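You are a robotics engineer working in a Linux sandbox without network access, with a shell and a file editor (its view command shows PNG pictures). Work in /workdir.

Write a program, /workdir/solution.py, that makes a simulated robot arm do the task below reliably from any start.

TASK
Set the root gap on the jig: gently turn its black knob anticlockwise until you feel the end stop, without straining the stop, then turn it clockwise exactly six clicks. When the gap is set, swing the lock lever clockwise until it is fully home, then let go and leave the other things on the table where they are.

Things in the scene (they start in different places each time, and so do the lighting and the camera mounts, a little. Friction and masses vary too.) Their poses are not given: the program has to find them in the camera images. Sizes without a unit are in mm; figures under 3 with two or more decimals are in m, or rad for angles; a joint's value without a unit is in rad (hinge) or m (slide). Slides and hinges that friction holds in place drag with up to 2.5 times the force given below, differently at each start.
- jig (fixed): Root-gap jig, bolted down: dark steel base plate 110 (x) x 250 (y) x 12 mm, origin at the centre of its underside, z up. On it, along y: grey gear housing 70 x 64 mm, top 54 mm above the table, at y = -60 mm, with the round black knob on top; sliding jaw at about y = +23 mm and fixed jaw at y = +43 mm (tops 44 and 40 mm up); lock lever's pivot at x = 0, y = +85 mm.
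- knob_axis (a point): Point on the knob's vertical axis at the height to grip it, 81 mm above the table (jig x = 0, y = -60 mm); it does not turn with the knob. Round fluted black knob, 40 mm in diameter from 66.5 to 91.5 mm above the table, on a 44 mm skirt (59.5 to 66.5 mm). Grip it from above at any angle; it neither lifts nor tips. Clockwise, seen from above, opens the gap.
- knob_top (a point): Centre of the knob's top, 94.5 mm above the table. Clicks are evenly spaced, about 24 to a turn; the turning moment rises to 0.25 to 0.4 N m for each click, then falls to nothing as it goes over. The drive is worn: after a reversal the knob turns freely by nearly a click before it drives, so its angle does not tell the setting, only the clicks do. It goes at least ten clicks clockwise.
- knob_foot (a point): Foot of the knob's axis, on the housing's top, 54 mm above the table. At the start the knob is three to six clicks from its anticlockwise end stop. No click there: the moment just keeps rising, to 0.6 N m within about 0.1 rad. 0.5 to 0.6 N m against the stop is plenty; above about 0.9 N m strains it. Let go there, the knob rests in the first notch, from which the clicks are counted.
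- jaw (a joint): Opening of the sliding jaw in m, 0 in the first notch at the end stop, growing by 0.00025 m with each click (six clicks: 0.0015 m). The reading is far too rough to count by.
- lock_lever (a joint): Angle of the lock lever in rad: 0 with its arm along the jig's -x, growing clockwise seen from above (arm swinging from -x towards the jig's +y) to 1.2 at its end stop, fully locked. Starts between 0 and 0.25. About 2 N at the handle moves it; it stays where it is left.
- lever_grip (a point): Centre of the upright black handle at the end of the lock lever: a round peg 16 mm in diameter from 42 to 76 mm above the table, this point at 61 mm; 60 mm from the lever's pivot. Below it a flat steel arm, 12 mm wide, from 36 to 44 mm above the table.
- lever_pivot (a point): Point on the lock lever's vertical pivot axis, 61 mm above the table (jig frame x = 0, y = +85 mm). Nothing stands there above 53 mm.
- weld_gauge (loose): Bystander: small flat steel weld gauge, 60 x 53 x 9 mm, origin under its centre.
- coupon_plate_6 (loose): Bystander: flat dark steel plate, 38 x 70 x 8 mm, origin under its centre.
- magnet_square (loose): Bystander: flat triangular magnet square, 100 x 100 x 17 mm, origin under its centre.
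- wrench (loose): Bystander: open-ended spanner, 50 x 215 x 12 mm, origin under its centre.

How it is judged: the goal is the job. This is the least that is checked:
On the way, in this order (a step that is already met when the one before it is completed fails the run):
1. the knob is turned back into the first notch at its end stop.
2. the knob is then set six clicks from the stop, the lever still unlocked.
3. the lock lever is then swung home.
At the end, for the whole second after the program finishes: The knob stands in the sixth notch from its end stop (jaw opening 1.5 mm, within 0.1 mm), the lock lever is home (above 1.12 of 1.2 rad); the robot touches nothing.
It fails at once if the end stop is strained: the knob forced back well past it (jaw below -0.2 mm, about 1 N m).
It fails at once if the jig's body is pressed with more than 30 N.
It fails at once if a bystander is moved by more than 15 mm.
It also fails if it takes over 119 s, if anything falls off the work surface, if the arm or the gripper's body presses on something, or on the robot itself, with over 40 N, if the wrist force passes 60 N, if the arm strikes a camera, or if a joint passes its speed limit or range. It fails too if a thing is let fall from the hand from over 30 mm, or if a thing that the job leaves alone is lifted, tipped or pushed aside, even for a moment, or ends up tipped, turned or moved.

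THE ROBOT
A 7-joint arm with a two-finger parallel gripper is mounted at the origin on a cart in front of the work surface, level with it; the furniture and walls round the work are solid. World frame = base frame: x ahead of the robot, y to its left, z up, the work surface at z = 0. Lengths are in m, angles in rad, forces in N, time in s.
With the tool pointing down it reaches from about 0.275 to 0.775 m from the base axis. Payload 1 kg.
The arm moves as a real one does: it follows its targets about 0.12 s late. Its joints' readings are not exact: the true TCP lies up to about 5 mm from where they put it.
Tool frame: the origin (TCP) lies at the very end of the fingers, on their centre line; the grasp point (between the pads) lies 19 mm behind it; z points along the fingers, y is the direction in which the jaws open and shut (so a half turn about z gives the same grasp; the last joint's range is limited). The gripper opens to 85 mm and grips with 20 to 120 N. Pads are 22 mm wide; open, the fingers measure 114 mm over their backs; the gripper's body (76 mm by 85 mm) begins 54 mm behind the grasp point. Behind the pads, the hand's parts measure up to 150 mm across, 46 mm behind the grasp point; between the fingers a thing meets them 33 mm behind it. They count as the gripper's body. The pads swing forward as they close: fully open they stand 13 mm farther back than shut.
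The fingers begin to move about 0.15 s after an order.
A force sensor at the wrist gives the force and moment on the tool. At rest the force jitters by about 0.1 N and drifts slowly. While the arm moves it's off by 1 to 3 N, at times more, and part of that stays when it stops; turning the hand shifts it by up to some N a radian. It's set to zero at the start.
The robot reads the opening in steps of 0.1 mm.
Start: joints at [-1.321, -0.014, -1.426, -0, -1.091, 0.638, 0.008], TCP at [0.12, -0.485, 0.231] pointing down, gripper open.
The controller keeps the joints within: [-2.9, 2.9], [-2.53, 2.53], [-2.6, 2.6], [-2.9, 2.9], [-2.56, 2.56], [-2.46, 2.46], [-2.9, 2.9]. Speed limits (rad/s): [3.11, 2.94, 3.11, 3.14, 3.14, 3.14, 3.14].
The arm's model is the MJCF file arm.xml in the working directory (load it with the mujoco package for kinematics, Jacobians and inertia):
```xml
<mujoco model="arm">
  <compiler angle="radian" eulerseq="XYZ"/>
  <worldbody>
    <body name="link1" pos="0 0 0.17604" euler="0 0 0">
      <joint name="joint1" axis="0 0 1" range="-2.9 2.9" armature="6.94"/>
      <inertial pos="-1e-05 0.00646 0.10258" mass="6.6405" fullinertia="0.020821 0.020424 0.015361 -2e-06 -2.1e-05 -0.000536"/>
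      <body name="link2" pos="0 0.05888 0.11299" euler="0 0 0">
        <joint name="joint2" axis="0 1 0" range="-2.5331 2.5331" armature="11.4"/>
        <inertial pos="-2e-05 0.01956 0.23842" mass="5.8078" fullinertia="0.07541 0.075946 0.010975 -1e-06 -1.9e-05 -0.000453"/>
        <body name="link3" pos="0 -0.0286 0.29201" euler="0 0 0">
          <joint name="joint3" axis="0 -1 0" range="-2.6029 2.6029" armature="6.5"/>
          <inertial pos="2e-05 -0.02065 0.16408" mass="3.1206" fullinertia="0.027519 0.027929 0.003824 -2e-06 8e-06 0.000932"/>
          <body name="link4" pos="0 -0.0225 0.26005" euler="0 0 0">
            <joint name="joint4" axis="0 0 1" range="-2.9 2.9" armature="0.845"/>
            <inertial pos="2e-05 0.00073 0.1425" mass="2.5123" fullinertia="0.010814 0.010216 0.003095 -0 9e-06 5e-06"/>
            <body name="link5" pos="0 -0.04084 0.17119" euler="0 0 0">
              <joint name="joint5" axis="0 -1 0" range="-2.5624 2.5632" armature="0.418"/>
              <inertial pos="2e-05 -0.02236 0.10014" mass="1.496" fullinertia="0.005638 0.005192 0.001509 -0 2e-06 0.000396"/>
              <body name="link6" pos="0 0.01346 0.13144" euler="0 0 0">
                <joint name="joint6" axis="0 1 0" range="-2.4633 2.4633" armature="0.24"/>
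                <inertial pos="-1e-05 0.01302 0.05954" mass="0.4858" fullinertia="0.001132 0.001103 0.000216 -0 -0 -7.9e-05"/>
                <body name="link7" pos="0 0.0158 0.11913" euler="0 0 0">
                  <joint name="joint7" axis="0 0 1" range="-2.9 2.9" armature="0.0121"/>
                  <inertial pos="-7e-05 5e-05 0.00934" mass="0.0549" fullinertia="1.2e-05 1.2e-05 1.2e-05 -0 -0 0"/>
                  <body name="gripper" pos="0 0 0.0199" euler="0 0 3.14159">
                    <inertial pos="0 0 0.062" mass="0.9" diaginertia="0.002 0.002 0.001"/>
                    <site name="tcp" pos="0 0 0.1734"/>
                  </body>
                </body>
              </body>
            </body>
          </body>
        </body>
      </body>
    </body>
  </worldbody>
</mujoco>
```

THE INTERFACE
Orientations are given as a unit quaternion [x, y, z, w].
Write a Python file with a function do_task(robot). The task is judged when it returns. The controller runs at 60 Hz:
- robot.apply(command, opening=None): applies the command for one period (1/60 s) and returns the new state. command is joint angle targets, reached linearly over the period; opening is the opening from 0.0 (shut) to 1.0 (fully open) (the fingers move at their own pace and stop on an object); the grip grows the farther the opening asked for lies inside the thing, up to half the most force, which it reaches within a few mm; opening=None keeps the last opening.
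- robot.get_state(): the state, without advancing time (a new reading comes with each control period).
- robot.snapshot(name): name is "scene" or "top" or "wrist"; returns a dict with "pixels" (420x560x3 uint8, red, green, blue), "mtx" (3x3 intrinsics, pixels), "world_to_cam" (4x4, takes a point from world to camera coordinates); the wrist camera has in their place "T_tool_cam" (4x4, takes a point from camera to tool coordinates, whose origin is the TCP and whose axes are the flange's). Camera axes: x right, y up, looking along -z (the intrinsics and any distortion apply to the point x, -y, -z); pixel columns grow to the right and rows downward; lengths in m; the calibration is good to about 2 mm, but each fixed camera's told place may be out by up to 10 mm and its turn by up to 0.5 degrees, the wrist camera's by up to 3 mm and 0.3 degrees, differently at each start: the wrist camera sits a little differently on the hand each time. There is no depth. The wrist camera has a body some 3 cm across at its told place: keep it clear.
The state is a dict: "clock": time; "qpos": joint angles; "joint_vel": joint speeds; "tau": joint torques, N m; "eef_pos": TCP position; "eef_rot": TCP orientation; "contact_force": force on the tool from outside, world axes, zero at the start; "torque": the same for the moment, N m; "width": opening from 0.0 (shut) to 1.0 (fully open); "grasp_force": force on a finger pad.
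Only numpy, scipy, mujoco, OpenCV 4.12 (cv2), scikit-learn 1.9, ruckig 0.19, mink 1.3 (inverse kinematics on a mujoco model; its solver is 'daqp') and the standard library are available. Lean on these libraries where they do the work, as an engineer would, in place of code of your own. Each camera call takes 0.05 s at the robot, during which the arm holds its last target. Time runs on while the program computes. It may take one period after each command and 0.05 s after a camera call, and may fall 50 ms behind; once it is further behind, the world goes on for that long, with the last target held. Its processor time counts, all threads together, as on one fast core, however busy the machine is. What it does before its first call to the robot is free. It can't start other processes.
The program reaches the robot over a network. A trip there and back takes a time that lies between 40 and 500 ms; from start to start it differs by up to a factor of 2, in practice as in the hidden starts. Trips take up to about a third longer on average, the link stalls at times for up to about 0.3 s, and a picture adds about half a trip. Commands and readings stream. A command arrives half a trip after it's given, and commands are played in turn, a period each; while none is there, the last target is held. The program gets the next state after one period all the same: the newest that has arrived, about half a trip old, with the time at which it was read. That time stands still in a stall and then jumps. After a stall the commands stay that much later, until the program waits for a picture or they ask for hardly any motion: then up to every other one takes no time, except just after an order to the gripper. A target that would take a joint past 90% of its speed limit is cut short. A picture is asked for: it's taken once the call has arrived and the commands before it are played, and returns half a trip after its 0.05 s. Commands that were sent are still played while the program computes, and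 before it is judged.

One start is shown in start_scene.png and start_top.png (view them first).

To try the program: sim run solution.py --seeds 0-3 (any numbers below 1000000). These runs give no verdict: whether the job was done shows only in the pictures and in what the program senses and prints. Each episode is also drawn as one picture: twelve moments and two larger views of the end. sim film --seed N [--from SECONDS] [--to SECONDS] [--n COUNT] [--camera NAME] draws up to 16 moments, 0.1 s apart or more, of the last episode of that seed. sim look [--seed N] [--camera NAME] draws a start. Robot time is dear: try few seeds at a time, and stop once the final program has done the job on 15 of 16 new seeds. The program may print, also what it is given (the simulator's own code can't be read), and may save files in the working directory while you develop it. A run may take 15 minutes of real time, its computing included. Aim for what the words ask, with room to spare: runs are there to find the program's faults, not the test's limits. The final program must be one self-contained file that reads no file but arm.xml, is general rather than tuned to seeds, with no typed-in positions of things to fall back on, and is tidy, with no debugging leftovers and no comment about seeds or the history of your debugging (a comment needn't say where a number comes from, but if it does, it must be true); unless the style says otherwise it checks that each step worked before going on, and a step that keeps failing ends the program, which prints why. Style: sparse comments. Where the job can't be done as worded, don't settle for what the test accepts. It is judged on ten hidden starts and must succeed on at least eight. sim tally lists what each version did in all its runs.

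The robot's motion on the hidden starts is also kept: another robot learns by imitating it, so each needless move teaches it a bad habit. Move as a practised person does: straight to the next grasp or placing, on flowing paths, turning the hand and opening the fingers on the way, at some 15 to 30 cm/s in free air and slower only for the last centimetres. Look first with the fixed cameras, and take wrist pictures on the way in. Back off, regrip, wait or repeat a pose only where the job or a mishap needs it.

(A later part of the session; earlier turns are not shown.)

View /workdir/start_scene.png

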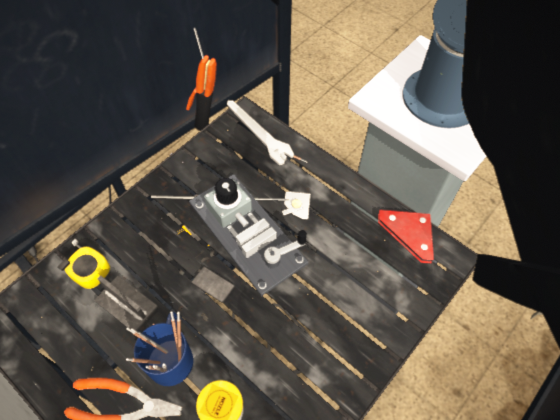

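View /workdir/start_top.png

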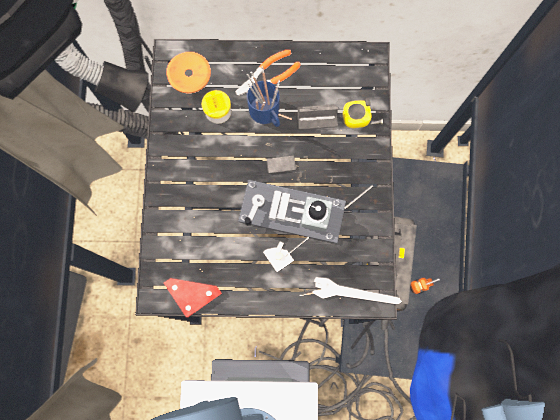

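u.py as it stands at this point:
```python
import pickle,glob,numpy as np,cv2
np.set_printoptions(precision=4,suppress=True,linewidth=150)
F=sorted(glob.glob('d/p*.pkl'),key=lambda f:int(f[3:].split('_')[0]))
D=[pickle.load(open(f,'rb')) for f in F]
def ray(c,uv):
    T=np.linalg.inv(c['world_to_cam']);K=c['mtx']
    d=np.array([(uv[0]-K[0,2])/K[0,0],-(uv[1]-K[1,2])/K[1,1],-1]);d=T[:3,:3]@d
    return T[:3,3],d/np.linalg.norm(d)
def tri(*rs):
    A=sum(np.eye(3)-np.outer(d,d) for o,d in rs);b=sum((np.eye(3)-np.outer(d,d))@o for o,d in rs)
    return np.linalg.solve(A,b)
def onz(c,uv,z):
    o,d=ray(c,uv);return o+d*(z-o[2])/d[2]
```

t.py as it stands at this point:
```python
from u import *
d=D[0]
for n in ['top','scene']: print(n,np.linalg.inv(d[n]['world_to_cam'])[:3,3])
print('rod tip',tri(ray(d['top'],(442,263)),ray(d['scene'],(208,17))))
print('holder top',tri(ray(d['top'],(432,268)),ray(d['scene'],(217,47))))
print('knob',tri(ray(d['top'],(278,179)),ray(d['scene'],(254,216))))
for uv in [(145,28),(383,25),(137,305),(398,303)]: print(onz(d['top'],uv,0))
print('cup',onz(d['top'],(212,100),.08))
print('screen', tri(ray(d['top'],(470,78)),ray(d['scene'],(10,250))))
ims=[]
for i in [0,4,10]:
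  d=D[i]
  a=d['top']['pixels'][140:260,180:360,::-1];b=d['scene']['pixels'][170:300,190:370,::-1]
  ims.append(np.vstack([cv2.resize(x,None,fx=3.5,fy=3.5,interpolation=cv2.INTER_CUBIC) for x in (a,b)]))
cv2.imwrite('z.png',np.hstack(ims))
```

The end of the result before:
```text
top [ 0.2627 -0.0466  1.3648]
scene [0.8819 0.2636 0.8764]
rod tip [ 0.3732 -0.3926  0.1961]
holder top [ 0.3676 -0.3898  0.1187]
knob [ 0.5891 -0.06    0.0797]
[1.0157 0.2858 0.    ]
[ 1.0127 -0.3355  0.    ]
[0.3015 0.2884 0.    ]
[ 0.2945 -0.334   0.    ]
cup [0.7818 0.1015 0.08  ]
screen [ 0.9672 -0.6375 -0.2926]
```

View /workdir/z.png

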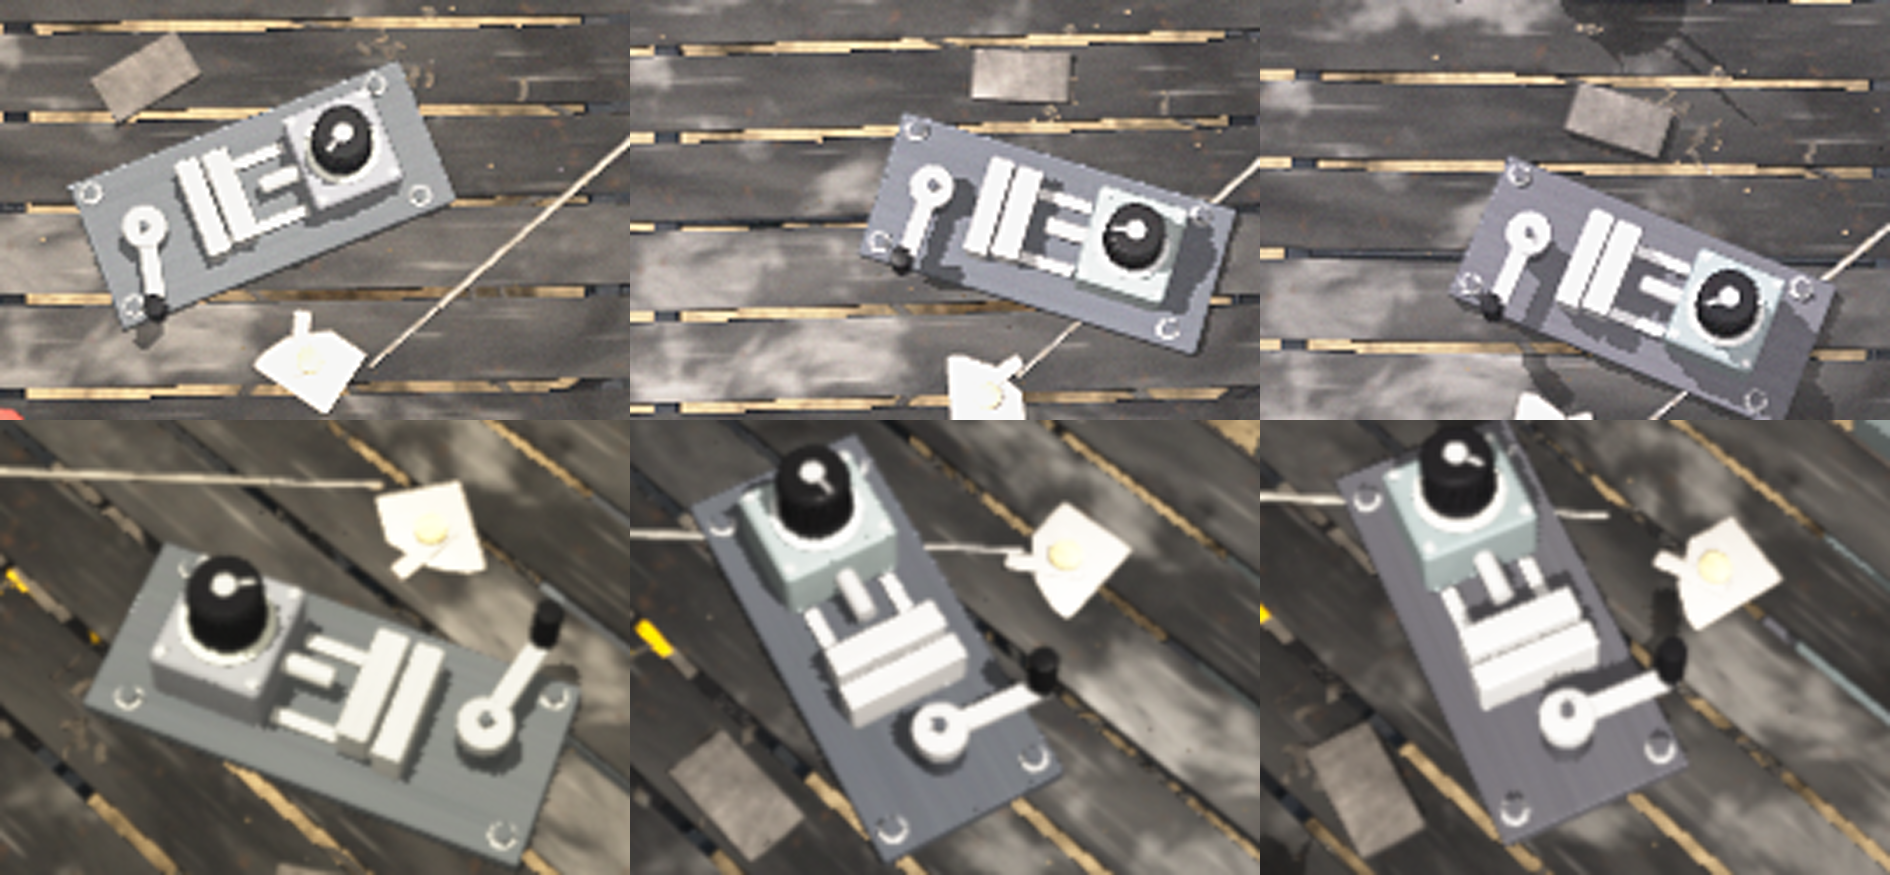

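```bash
cd /workdir; cat > t.py <<'E'
from u import *
import time
def project(c,P):
    Q=P@c['world_to_cam'][:3,:3].T+c['world_to_cam'][:3,3];K=c['mtx']
    return np.stack([K[0,2]-K[0,0]*Q[...,0]/Q[...,2],K[1,2]+K[1,1]*Q[...,1]/Q[...,2]],-1)
def rect(c,X,Y,z,im):
    uv=project(c,np.stack([X,Y,np.full_like(X,z)],-1)).astype(np.float32)
    return cv2.remap(im,uv,None,cv2.INTER_LINEAR)
def tmpl(x,y):
    t=np.zeros_like(x)
    plate=(abs(x)<.05)&(abs(y)<.115)
    t[(abs(x)<.034)&(abs(y+.06)<.031)]=1
    t[(abs(x)<.033)&(y>.016)&(y<.05)]=1
    t[np.hypot(x,y-.085)<.013]=1
    t[np.hypot(x,y+.06)<.021]=-1
    t[plate]-=t[plate].mean()
    return t
out=[]
for d in D:
    t0=time.time()
    c=d['top'];g=c['pixels'].min(2).astype(np.float32)
    s=.004
    xs=np.arange(.2,.9,s);ys=np.arange(-.45,.45,s)
    X,Y=np.meshgrid(xs,ys,indexing='ij')
    R=rect(c,X,Y,.05,cv2.GaussianBlur(g,(0,0),.7))
    k=np.arange(-32,33)*s;U,V=np.meshgrid(k,k,indexing='ij')
    res=[]
    for a in np.radians(np.arange(-180,180,6)):
        T=tmpl(np.cos(a)*U+np.sin(a)*V,-np.sin(a)*U+np.cos(a)*V).astype(np.float32)
        m=cv2.matchTemplate(R,T/np.abs(T).sum(),cv2.TM_CCORR)
        i,j=np.unravel_index(m.argmax(),m.shape);res.append((m[i,j],xs[i+32],ys[j+32],a))
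    res=np.array(res);b=res[res[:,0].argmax()]
    print(b,res[abs(res[:,3]-b[3])>.5,0].max(),time.time()-t0)
    U,V=np.meshgrid(np.arange(-.08,.08,.0005),np.arange(-.14,.14,.0005),indexing='ij');a=b[3]
    out.append(rect(c,b[1]+np.cos(a)*U-np.sin(a)*V,b[2]+np.sin(a)*U+np.cos(a)*V,.044,c['pixels'])[:,:,::-1])
cv2.imwrite('z.png',np.vstack([np.hstack(out[i*3:i*3+3]) for i in range(4)]))
ims=[d['wrist']['pixels'][200:,:420,::-1] for d in D]
cv2.imwrite('m_w.png',np.vstack([np.hstack(ims[i*3:i*3+3]) for i in range(4)]))
E
python t.py
```

View /workdir/z.png

View /workdir/m_w.png

```text
[37.5318  0.564   0.002   0.4189] 23.632640838623047 0.03294634819030762
[40.7447  0.6    -0.09    0.2094] 24.213769912719727 0.030623912811279297
[38.7143  0.592  -0.03   -0.1047] 22.569454193115234 0.029974699020385742
[37.1516  0.54   -0.122   0.1047] 23.455997467041016 0.029729843139648438
[41.3067  0.56   -0.102  -0.3142] 24.633451461791992 0.030074357986450195
[39.0336  0.596  -0.07   -0.3142] 24.42305564880371 0.029969215393066406
[36.7108  0.604  -0.078   0.    ] 22.000415802001953 0.03048086166381836
[37.8787  0.56   -0.006   0.2094] 23.013877868652344 0.030268430709838867
[41.5342  0.584  -0.014  -0.2094] 24.006988525390625 0.02988123893737793
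[38.4691  0.604  -0.138   0.2094] 26.637542724609375 0.030327796936035156
[43.5818  0.528  -0.074  -0.3142] 26.74166488647461 0.029587745666503906
[33.5947  0.548  -0.078   0.    ] 24.331769943237305 0.02828526496887207
```

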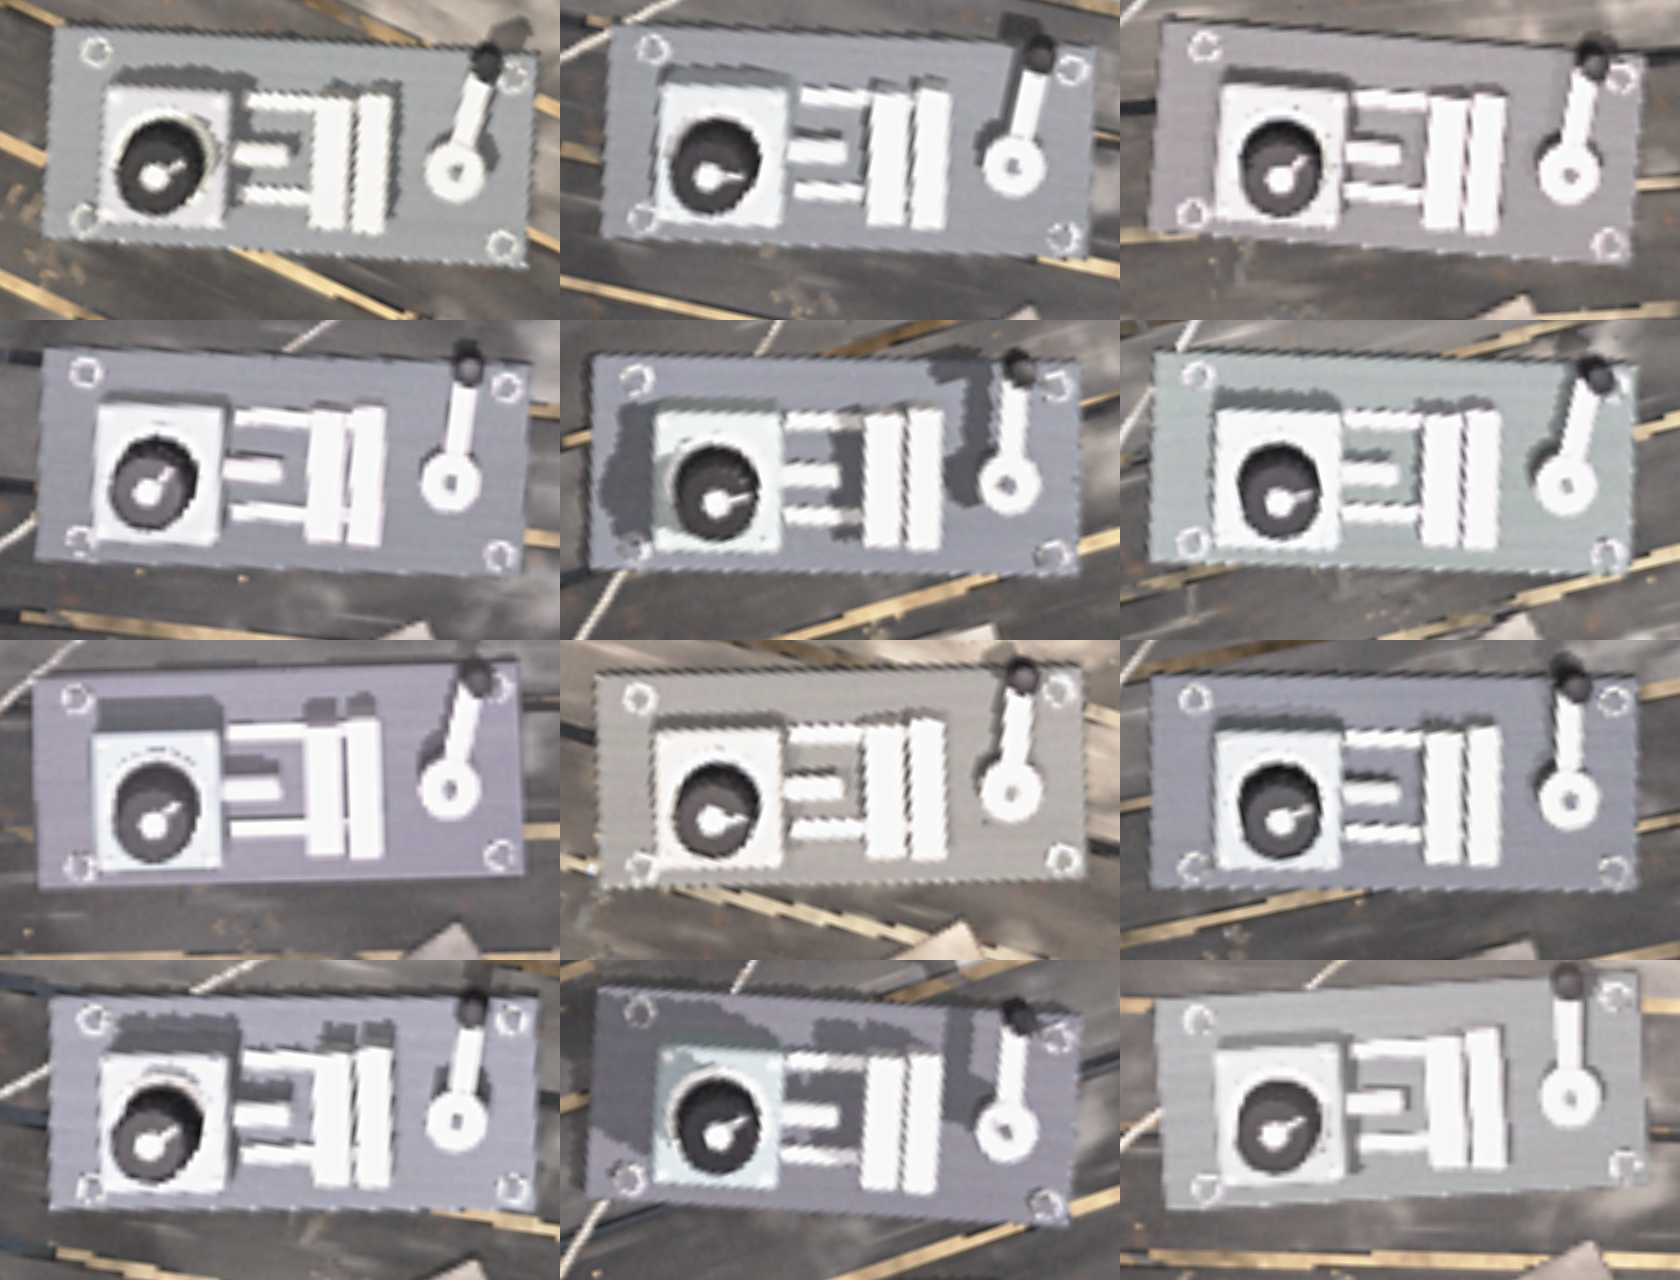

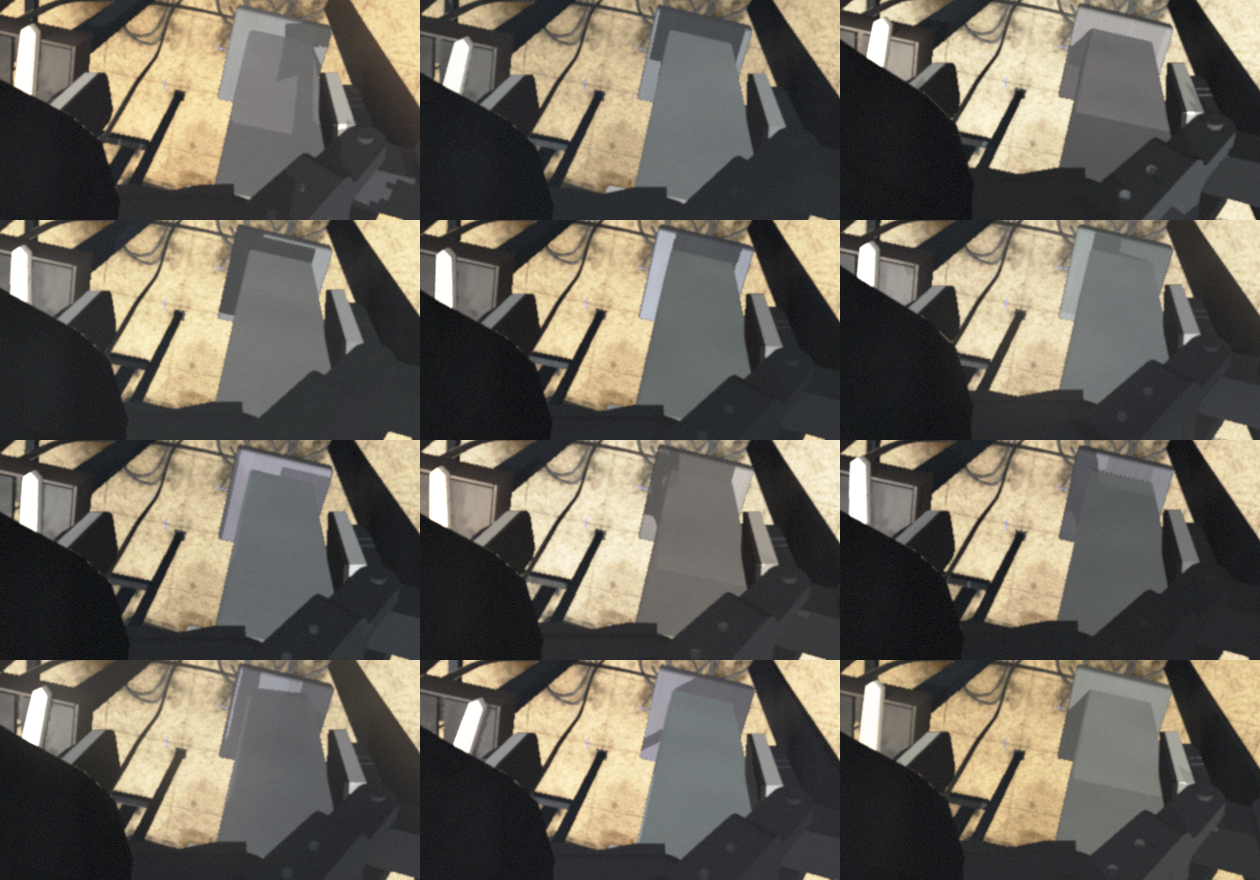

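```bash
cd /workdir; cat > t.py <<'E'
from u import *
import time
from scipy.optimize import minimize
from scipy.ndimage import map_coordinates
exec(open('t0.py').read()) if False else None
import mujoco,mink
m=mujoco.MjModel.from_xml_path('arm.xml');c=mink.Configuration(m);q0=D[0]['s']['qpos'];c.update(q0)
print(c.get_transform_frame_to_world('tcp','site').as_matrix())
t=mink.FrameTask('tcp','site',1,.3);p=mink.PostureTask(m,1e-3)
from scipy.spatial.transform import Rotation as R
def pose(x):
    T=np.eye(4);T[:3,:3]=R.from_euler('xz',[np.pi,x[3]]).as_matrix();T[:3,3]=x[:3];return mink.SE3.from_matrix(T)
a=np.array([.12,-.485,.231,-1.33])
for b in [[.5,-.1,.17,0],[.62,-.2,.07,0],[.62,-.2,.07,1.9],[.46,.05,.05,0]]:
  t0=time.time()
  for s in np.linspace(0,1,100):
    t.set_target(pose(a+(b-a)*s));p.set_target(c.q)
    for k in range(2): c.integrate_inplace(mink.solve_ik(c,[t,p],1,'daqp',limits=[]),1)
  print(c.q,t.compute_error(c),(time.time()-t0)/100);a=np.array(b)
E
python t.py
```

```text
[[ 0.2395 -0.9709 -0.0003  0.1197]
 [-0.9709 -0.2395  0.0013 -0.4851]
 [-0.0013 -0.     -1.      0.2307]
 [ 0.      0.      0.      1.    ]]
[-0.1899  0.0319 -1.5085  0.     -1.0438  0.5573 -0.1899] [ 0.  0. -0.  0. -0. -0.] 0.0001282835006713867
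[-0.3062  0.5201 -1.1776 -0.     -0.8033  0.6405 -0.3062] [ 0.  0.  0.  0. -0. -0.] 0.00011878252029418945
[-0.3062  0.5201 -1.1776 -0.     -0.8033  0.6405 -2.2062] [-0. -0. -0. -0.  0. -0.] 0.00011985540390014648
[ 0.1165 -0.0075 -1.7999  0.     -1.0063  0.3428  0.1165] [-0. -0. -0. -0.  0.  0.] 0.00012105464935302735
```

```bash
cd /workdir; cat > solution.py <<'E'
"""Set the root gap on the jig by feel, then swing its lock lever home."""
import os

import cv2
import mink
import mujoco
import numpy as np
from ruckig import InputParameter, Ruckig, Trajectory
from scipy.interpolate import BPoly
from scipy.ndimage import map_coordinates
from scipy.optimize import minimize
from scipy.spatial.transform import Rotation

DT = 1 / 60
FULL_OPENING = 0.085

KNOB = np.array([0.0, -0.060])  # jig frame
PIVOT = np.array([0.0, 0.085])
KNOB_TOP = 0.0945
CAP_RADIUS = 0.006
LEVER_LENGTH = 0.060
LEVER_HOME = 1.2
CLICK = 2 * np.pi / 24
CLICKS_WANTED = 6


class Failure(Exception):
    pass


def turn2d(angle):
    c, s = np.cos(angle), np.sin(angle)
    return np.array([[c, -s], [s, c]])


def lever_direction(angle):
    return np.array([-np.cos(angle), np.sin(angle)])


# ---------------------------------------------------------------- vision

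class View:
    def __init__(self, shot, world_to_cam=None):
        self.mtx = shot["mtx"]
        self.world_to_cam = shot["world_to_cam"] if world_to_cam is None else world_to_cam
        self.grey = cv2.GaussianBlur(shot["pixels"].min(axis=2).astype(np.float32), (0, 0), 0.7)

    def sample(self, xy, z):
        points = np.concatenate([xy, np.broadcast_to(z, xy.shape[:-1])[..., None]], axis=-1)
        p = points @ self.world_to_cam[:3, :3].T + self.world_to_cam[:3, 3]
        col = self.mtx[0, 2] - self.mtx[0, 0] * p[..., 0] / p[..., 2]
        row = self.mtx[1, 2] + self.mtx[1, 1] * p[..., 1] / p[..., 2]
        return map_coordinates(self.grey, [row, col], order=1, mode="nearest")


def grid(xs, ys):
    return np.stack(np.meshgrid(xs, ys, indexing="ij"), axis=-1)


def jig_template(xy):
    x, y = xy[..., 0], xy[..., 1]
    t = np.zeros(x.shape, np.float32)
    t[(abs(x) < 0.034) & (abs(y - KNOB[1]) < 0.031)] = 1
    t[(abs(x) < 0.033) & (y > 0.016) & (y < 0.050)] = 1
    t[np.linalg.norm(xy - PIVOT, axis=-1) < 0.013] = 1
    t[np.linalg.norm(xy - KNOB, axis=-1) < 0.021] = -1
    plate = (abs(x) < 0.050) & (abs(y) < 0.115)
    t[plate] -= t[plate].mean()
    return t / np.abs(t).sum()


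def search_jig(view):
    """Best (x, y, yaw) of the jig's bright and dark pattern within the arm's reach."""
    step, half = 0.004, 32
    table = grid(np.arange(0.2, 0.9, step), np.arange(-0.45, 0.45, step))
    plan = view.sample(table, 0.05)
    span = np.arange(-half, half + 1) * step
    patch = grid(span, span)
    found = []
    for yaw in np.radians(np.arange(-180, 180, 5)):
        match = cv2.matchTemplate(plan, jig_template(patch @ turn2d(yaw)), cv2.TM_CCORR)
        i, j = np.unravel_index(match.argmax(), match.shape)
        found.append((match[i, j], *table[i + half, j + half], yaw))
    return np.array(max(found)[1:])


def circle_edge(centre, radius, z, n):
    """Rows of x, y, z and the normal that points from bright to dark."""
    a = np.linspace(0, 2 * np.pi, n, endpoint=False)
    normal = np.column_stack([np.cos(a), np.sin(a)])
    return np.column_stack([centre + radius * normal, np.full(n, z), normal])


def line_edge(start, end, z, normal, n):
    return np.column_stack([np.linspace(start, end, n), np.full(n, z), np.tile(normal, (n, 1))])


def jig_edges(lever):
    along = lever_direction(lever)
    across = np.array([along[1], -along[0]])
    edges = [circle_edge(KNOB, CAP_RADIUS, KNOB_TOP, 32), circle_edge(PIVOT, 0.0145, 0.047, 32),
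             line_edge((-0.03, 0.015), (0.03, 0.015), 0.044, (0, -1), 10),
             line_edge((-0.03, 0.051), (0.03, 0.051), 0.040, (0, 1), 10)]
    for side in (across, -across):
        root = PIVOT + 0.006 * side
        edges.append(line_edge(root + 0.018 * along, root + 0.050 * along, 0.043, side, 12))
    return np.vstack(edges)


def contrast(view, edges, origin, yaw, gap):
    xy = edges[:, :2] @ turn2d(yaw).T + origin
    step = gap * edges[:, 3:] @ turn2d(yaw).T
    inner, outer = view.sample(np.stack([xy - step, xy + step]), edges[:, 2])
    return np.mean(inner - outer)


def maximise(score, start, steps):
    simplex = np.vstack([np.zeros(len(start)), np.eye(len(start))])
    fit = minimize(lambda u: -score(start + u * steps), simplex[0], method="Nelder-Mead",
                   options=dict(initial_simplex=simplex, xatol=0.02, fatol=0.05))
    return start + fit.x * steps, -fit.fun


def fit_jig(view):
    """(x, y, yaw, lever angle) of the jig, and the contrast along its outline."""
    def score(p):
        return contrast(view, jig_edges(p[3]), p[:2], p[2], 0.0025)

    pose = search_jig(view)
    start = max((np.append(pose, lever) for lever in np.linspace(0, 0.25, 6)), key=score)
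    return maximise(score, start, np.array([0.002, 0.002, 0.03, 0.05]))


def fit_knob(view, guess):
    """Centre of the bright cap on the black knob, and the contrast along its rim."""
    span = np.arange(-0.06, 0.0601, 0.001)
    area = grid(span, span) + guess
    radius = np.linalg.norm(grid(span[43:-43], span[43:-43]), axis=-1)
    cap, ring = radius < CAP_RADIUS, (radius > 0.008) & (radius < 0.017)
    template = (cap / cap.sum() - 2 * ring / ring.sum()).astype(np.float32)
    match = cv2.filter2D(view.sample(area, KNOB_TOP), -1, template)
    start = area[np.unravel_index(match.argmax(), match.shape)]
    rim = circle_edge(np.zeros(2), CAP_RADIUS, KNOB_TOP, 48)
    return maximise(lambda p: contrast(view, rim, p, 0.0, 0.001), start, np.full(2, 0.0005))


# ---------------------------------------------------------------- motion

def profile(distance, speed, accel, jerk):
    """Distance covered at each period of a jerk-limited move from rest to rest."""
    request, path = InputParameter(1), Trajectory(1)
    request.target_position = [distance]
    request.max_velocity, request.max_acceleration, request.max_jerk = [speed], [accel], [jerk]
    Ruckig(1).calculate(request, path)
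    n = max(int(np.ceil(path.duration / DT)), 1)
    return np.array([path.at_time(t)[0][0] for t in np.linspace(0, path.duration, n + 1)[1:]])


class Arm:
    """The hand points down; a pose is (x, y, z, yaw of the tool's x axis)."""

    def __init__(self, robot):
        model = mujoco.MjModel.from_xml_path("arm.xml")
        self.robot = robot
        self.ik = mink.Configuration(model)
        self.reach = mink.FrameTask("tcp", "site", position_cost=1.0, orientation_cost=0.3)
        self.stay = mink.PostureTask(model, cost=1e-3)
        self.state = robot.get_state()
        self.ik.update(self.state["qpos"])
        self.target = self.pose
        self.opening = FULL_OPENING

    @property
    def tool(self):
        t = np.eye(4)
        t[:3, :3] = Rotation.from_quat(self.state["eef_rot"]).as_matrix()
        t[:3, 3] = self.state["eef_pos"]
        return t

    @property
    def pose(self):
        t = self.tool
        return np.append(t[:3, 3], np.arctan2(t[1, 0], t[0, 0]))

    @property
    def width(self):
        return self.state["width"] * FULL_OPENING

    def step(self, pose=None):
        if pose is not None:
            self.target = np.array(pose)
            down = mink.SO3.from_rpy_radians(np.pi, 0.0, pose[3])
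            self.reach.set_target(mink.SE3.from_rotation_and_translation(down, self.target[:3]))
            self.stay.set_target(self.ik.q)
            for _ in range(2):
                move = mink.solve_ik(self.ik, [self.reach, self.stay], 1.0, "daqp", limits=[])
                self.ik.integrate_inplace(move, 1.0)
        self.state = self.robot.apply(self.ik.q, self.opening / FULL_OPENING)

    def hold(self, seconds):
        for _ in range(round(seconds / DT)):
            self.step()

    def curve(self, *poses, speed=0.28, accel=0.6, jerk=2.5):
        """Poses, one a period, along the Bezier curve from the present target."""
        points = BPoly(np.array([self.target, *poses])[:, None], [0, 1])(np.linspace(0, 1, 200))
        length = np.cumsum(np.linalg.norm(np.diff(points, axis=0) * [1, 1, 1, 0.1], axis=1))
        length = np.append(0, length)
        covered = profile(length[-1], speed, accel, jerk)
        return np.column_stack([np.interp(covered, length, c) for c in points.T])

    def wrist_view(self):
        shot = self.robot.snapshot("wrist")
        self.step()
        return View(shot, np.linalg.inv(self.tool @ shot["T_tool_cam"]))
E
cat > t.py <<'E'
from u import *
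import time
from solution import *
for d in D:
    t=time.time();a,s=fit_jig(View(d['top']));t=time.time()-t;b,s2=fit_jig(View(d['scene']))
    print(a,round(s),b,round(s2),b-a,round(t,2))
E
python t.py
cat > log.py <<'E'

import pickle,time
class Rec:
    def __init__(s,r): s.r=r;s.L=[];s.S=[];s.tag='';s.arm=None
    def get_state(s): return s.r.get_state()
    def snapshot(s,n):
        x=s.r.snapshot(n);s.S.append((n,x,len(s.L)));return x
    def apply(s,q,o=None):
        st=s.r.apply(q,o);s.L.append((np.array(q),o,st,s.arm.target.copy() if s.arm else None));return st
    def save(s):
        import hashlib
        h=hashlib.md5(s.S[0][1]['world_to_cam'].round(5).tobytes()).hexdigest()[:4]
        f=f'/workdir/d/L_{h}_{int(time.time())%100000}_{os.getpid()}.pkl';pickle.dump((s.L,s.S),open(f,'wb'));print(f)
E
cat > e1.py <<'E'
def do_task(robot):
    r=Rec(robot)
    try: run(r)
    finally: r.save()
def run(robot):
    arm=Arm(robot);robot.arm=arm
    jig,sc=fit_jig(View(robot.snapshot('top')))
    knob=jig[:2]+turn2d(jig[2])@KNOB
    yaw=jig[2]
    look=np.array([*(knob-turn2d(yaw)@[.045,0]),.16,yaw])
    mid=(arm.target+look)/2;mid[2]=.29
    for p in arm.curve(mid,look): arm.step(p)
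    arm.hold(.1)
    k2,sc2=fit_knob(arm.wrist_view(),knob);print(jig,knob,k2,sc,sc2)
    arm.opening=.06
    g=np.array([*k2,.070,yaw])
    for p in arm.curve(g+[0,0,.06,0],g+[0,0,.05,0],g,speed=.15): arm.step(p)
    arm.hold(.4)
    F0=arm.state['contact_force'].copy();M0=arm.state['torque'][2]
    def comply():
        F=arm.state['contact_force']-F0
        n=np.linalg.norm(F)
        return np.append(F*max(n-2,0)/max(n,1e-6)*6e-5*DT,0)
    for i in range(150):
        arm.opening=max(arm.opening-.015*DT,.032);arm.step(arm.target+comply())
    for i in range(1200):
        m=-(arm.state['torque'][2]-M0)
        if m>.52: break
        room=arm.pose[3]+(.7-max(m,0))/6-arm.target[3]
        arm.step(arm.target+comply()+[0,0,0,np.clip(room*6,0,.25)*DT])
    arm.hold(.5)
    for i in range(int(2.0/.3*60)):
        arm.step(arm.target+comply()+[0,0,0,-.3*DT])
    arm.hold(.5)
    arm.opening=.06;arm.hold(.6)
    for p in arm.curve(arm.target+[0,0,.06,0]): arm.step(p)
E
cat solution.py log.py e1.py > x.py; sim run x.py --seeds 0-1
```

```text
[0.5635 0.0041 0.3566 0.197 ] 88 [ 0.5797 -0.0052  0.3514  0.1786] 109 [ 0.0162 -0.0092 -0.0053 -0.0184] 0.06
[ 0.5988 -0.0894  0.1653  0.189 ] 90 [ 0.5841 -0.0884  0.1579  0.1921] 98 [-0.0147  0.001  -0.0074  0.0032] 0.06
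[ 0.5925 -0.0307 -0.1711  0.0942] 83 [ 0.5988 -0.0332 -0.1723  0.1056] 109 [ 0.0062 -0.0025 -0.0012  0.0114] 0.06
[ 0.5384 -0.1227  0.0719  0.1495] 77 [ 0.5411 -0.1135  0.0584  0.1112] 113 [ 0.0027  0.0092 -0.0135 -0.0384] 0.06
[ 0.56   -0.1036 -0.3268  0.0593] 91 [ 0.5517 -0.0925 -0.3286  0.0244] 108 [-0.0084  0.0112 -0.0018 -0.0349] 0.06
[ 0.5951 -0.072  -0.3373  0.1979] 82 [ 0.5999 -0.077  -0.3344  0.2154] 101 [ 0.0048 -0.005   0.0028  0.0175] 0.06
[ 0.6009 -0.079   0.0319  0.2588] 80 [ 0.6063 -0.0759  0.022   0.2505] 101 [ 0.0054  0.0031 -0.0098 -0.0083] 0.06
[ 0.5571 -0.0071  0.227   0.1237] 82 [ 0.5662 -0.0038  0.2115  0.0883] 97 [ 0.0092  0.0033 -0.0155 -0.0354] 0.06
[ 0.5828 -0.015  -0.2163  0.0119] 92 [ 0.5741 -0.0099 -0.2272 -0.0002] 115 [-0.0087  0.0051 -0.0109 -0.0121] 0.06
[ 0.6038 -0.1351  0.2037  0.1456] 76 [ 0.5894 -0.1317  0.1968  0.1287] 108 [-0.0144  0.0034 -0.007  -0.0169] 0.06
[ 0.5279 -0.0759 -0.373   0.0251] 97 [ 0.5345 -0.0806 -0.3745  0.0398] 100 [ 0.0066 -0.0047 -0.0015  0.0147] 0.06
[ 0.5411 -0.0785  0.0561  0.0369] 76 [ 0.5421 -0.0734  0.0464  0.0336] 98 [ 0.001   0.0051 -0.0098 -0.0032] 0.06
seed 0: ran (18.8 s)
  peaks (forces smoothed over 0.04 s; joint_speed as a share of its limit): {'wrist_N': 20.83, 'joint_speed': 0.19}
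  printed:
    [ 0.59882772 -0.08937052  0.16525788  0.18896045] [ 0.60869812 -0.14855307] [ 0.60214401 -0.15029172] 90.14612579345703 143.5513153076172
    /workdir/d/L_6615_23692_1185.pkl
seed 1: ran (20.48 s)
  peaks (forces smoothed over 0.04 s; joint_speed as a share of its limit): {'wrist_N': 33.23, 'joint_speed': 0.2}
  printed:
    [0.56345166 0.00407381 0.35662556 0.1969947 ] [ 0.58439851 -0.05215101] [ 0.5916809  -0.06424183] 88.17462921142578 127.91236114501953
    /workdir/d/L_4469_23695_1186.pkl
seed 0 drawn, picture: /workdir/pics/film_14_0.png
seed 1 drawn, picture: /workdir/pics/film_14_1.png
2 run
```

```bash
cd /workdir; python -c "import matplotlib; print(matplotlib.__version__)"; cat > pl.py <<'E'
import pickle,sys,numpy as np,cv2
from scipy.spatial.transform import Rotation as R
def load(f):
    L,S=pickle.load(open(f,'rb'))
    g=lambda k:np.array([l[2][k] for l in L])
    M=R.from_quat(g('eef_rot')).as_matrix()
    return dict(t=g('clock'),F=g('contact_force'),M=g('torque'),p=g('eef_pos'),yaw=np.arctan2(M[:,1,0],M[:,0,0]),w=g('width')*85,gf=g('grasp_force'),tg=np.array([l[3] for l in L]),o=np.array([l[1] for l in L])*85,S=S,q=g('qpos'),R=M,qv=g('joint_vel'))
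def panel(x,ys,name,W=950,H=200):
    im=np.full((H,W,3),255,np.uint8);ys=[np.asarray(y) for y in ys]
    lo,hi=min(y.min() for y in ys),max(y.max() for y in ys);hi+=1e-9
    X=lambda v:50+(v-x.min())/(np.ptp(x)+1e-9)*(W-60);Y=lambda v:H-15-(v-lo)/(hi-lo)*(H-30)
    def ticks(a,b,n):
        s=10**np.floor(np.log10((b-a)/n));s*=[k for k in (1,2,5,10) if (b-a)/(s*k)<=n][0];return np.arange(np.ceil(a/s),b/s)*s
    for v in ticks(lo,hi,7): cv2.line(im,(50,int(Y(v))),(W,int(Y(v))),(225,)*3);cv2.putText(im,f'{v:.3g}',(0,int(Y(v))+4),0,.4,(0,0,0))
    for v in ticks(x.min(),x.max(),22): cv2.line(im,(int(X(v)),0),(int(X(v)),H-15),(225,)*3);cv2.putText(im,f'{v:.3g}',(int(X(v))-8,H-3),0,.4,(0,0,0))
    for y,c in zip(ys,[(0,0,220),(0,150,0),(220,0,0),(0,0,0)]): cv2.polylines(im,[(np.c_[X(x),Y(y)]*16).astype(np.int32)],False,c,1,cv2.LINE_AA,4)
    cv2.putText(im,name,(60,12),0,.45,(0,0,0));return im
if __name__=='__main__':
  cols=[]
  for f in sys.argv[1:]:
    d=load(f);t=d['t'];k=(d['p'][:,2]<.075)&(abs(d['p'][:,2]-.07)<.006);i0=k.argmax();p0=d['p'][i0+25]
    cols.append(np.vstack([panel(t,d['F'].T,'F '+f),panel(t,d['M'].T[:2],'Mxy'),panel(t,[d['M'][:,2]],'Mz'),panel(t,[d['yaw'],d['tg'][:,3]],'yaw'),panel(t,[d['w'],d['o'],d['gf']],'w,o,gf'),panel(t,np.clip((d['p']-p0)*1e3,-6,6).T,'dp'),panel(d['yaw'][k],[d['M'][k,2]],'Mz vs yaw',H=300)]))
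  cv2.imwrite('z.png',np.hstack(cols))
E
python pl.py d/L_*; python - <<'E'
from pl import *;import glob
cv2.imwrite('m_w.png',np.hstack([cv2.resize(load(f)['S'][1][1]['pixels'][:,:,::-1],None,fx=1.6,fy=1.6) for f in glob.glob('d/L_*')]))
E
```

View /workdir/z.png

View /workdir/m_w.png

View /workdir/pics/film_14_1.png

```text
Traceback (most recent call last):
  File "<string>", line 1, in <module>
    import matplotlib; print(matplotlib.__version__)
    ^^^^^^^^^^^^^^^^^
ModuleNotFoundError: No module named 'matplotlib'
```

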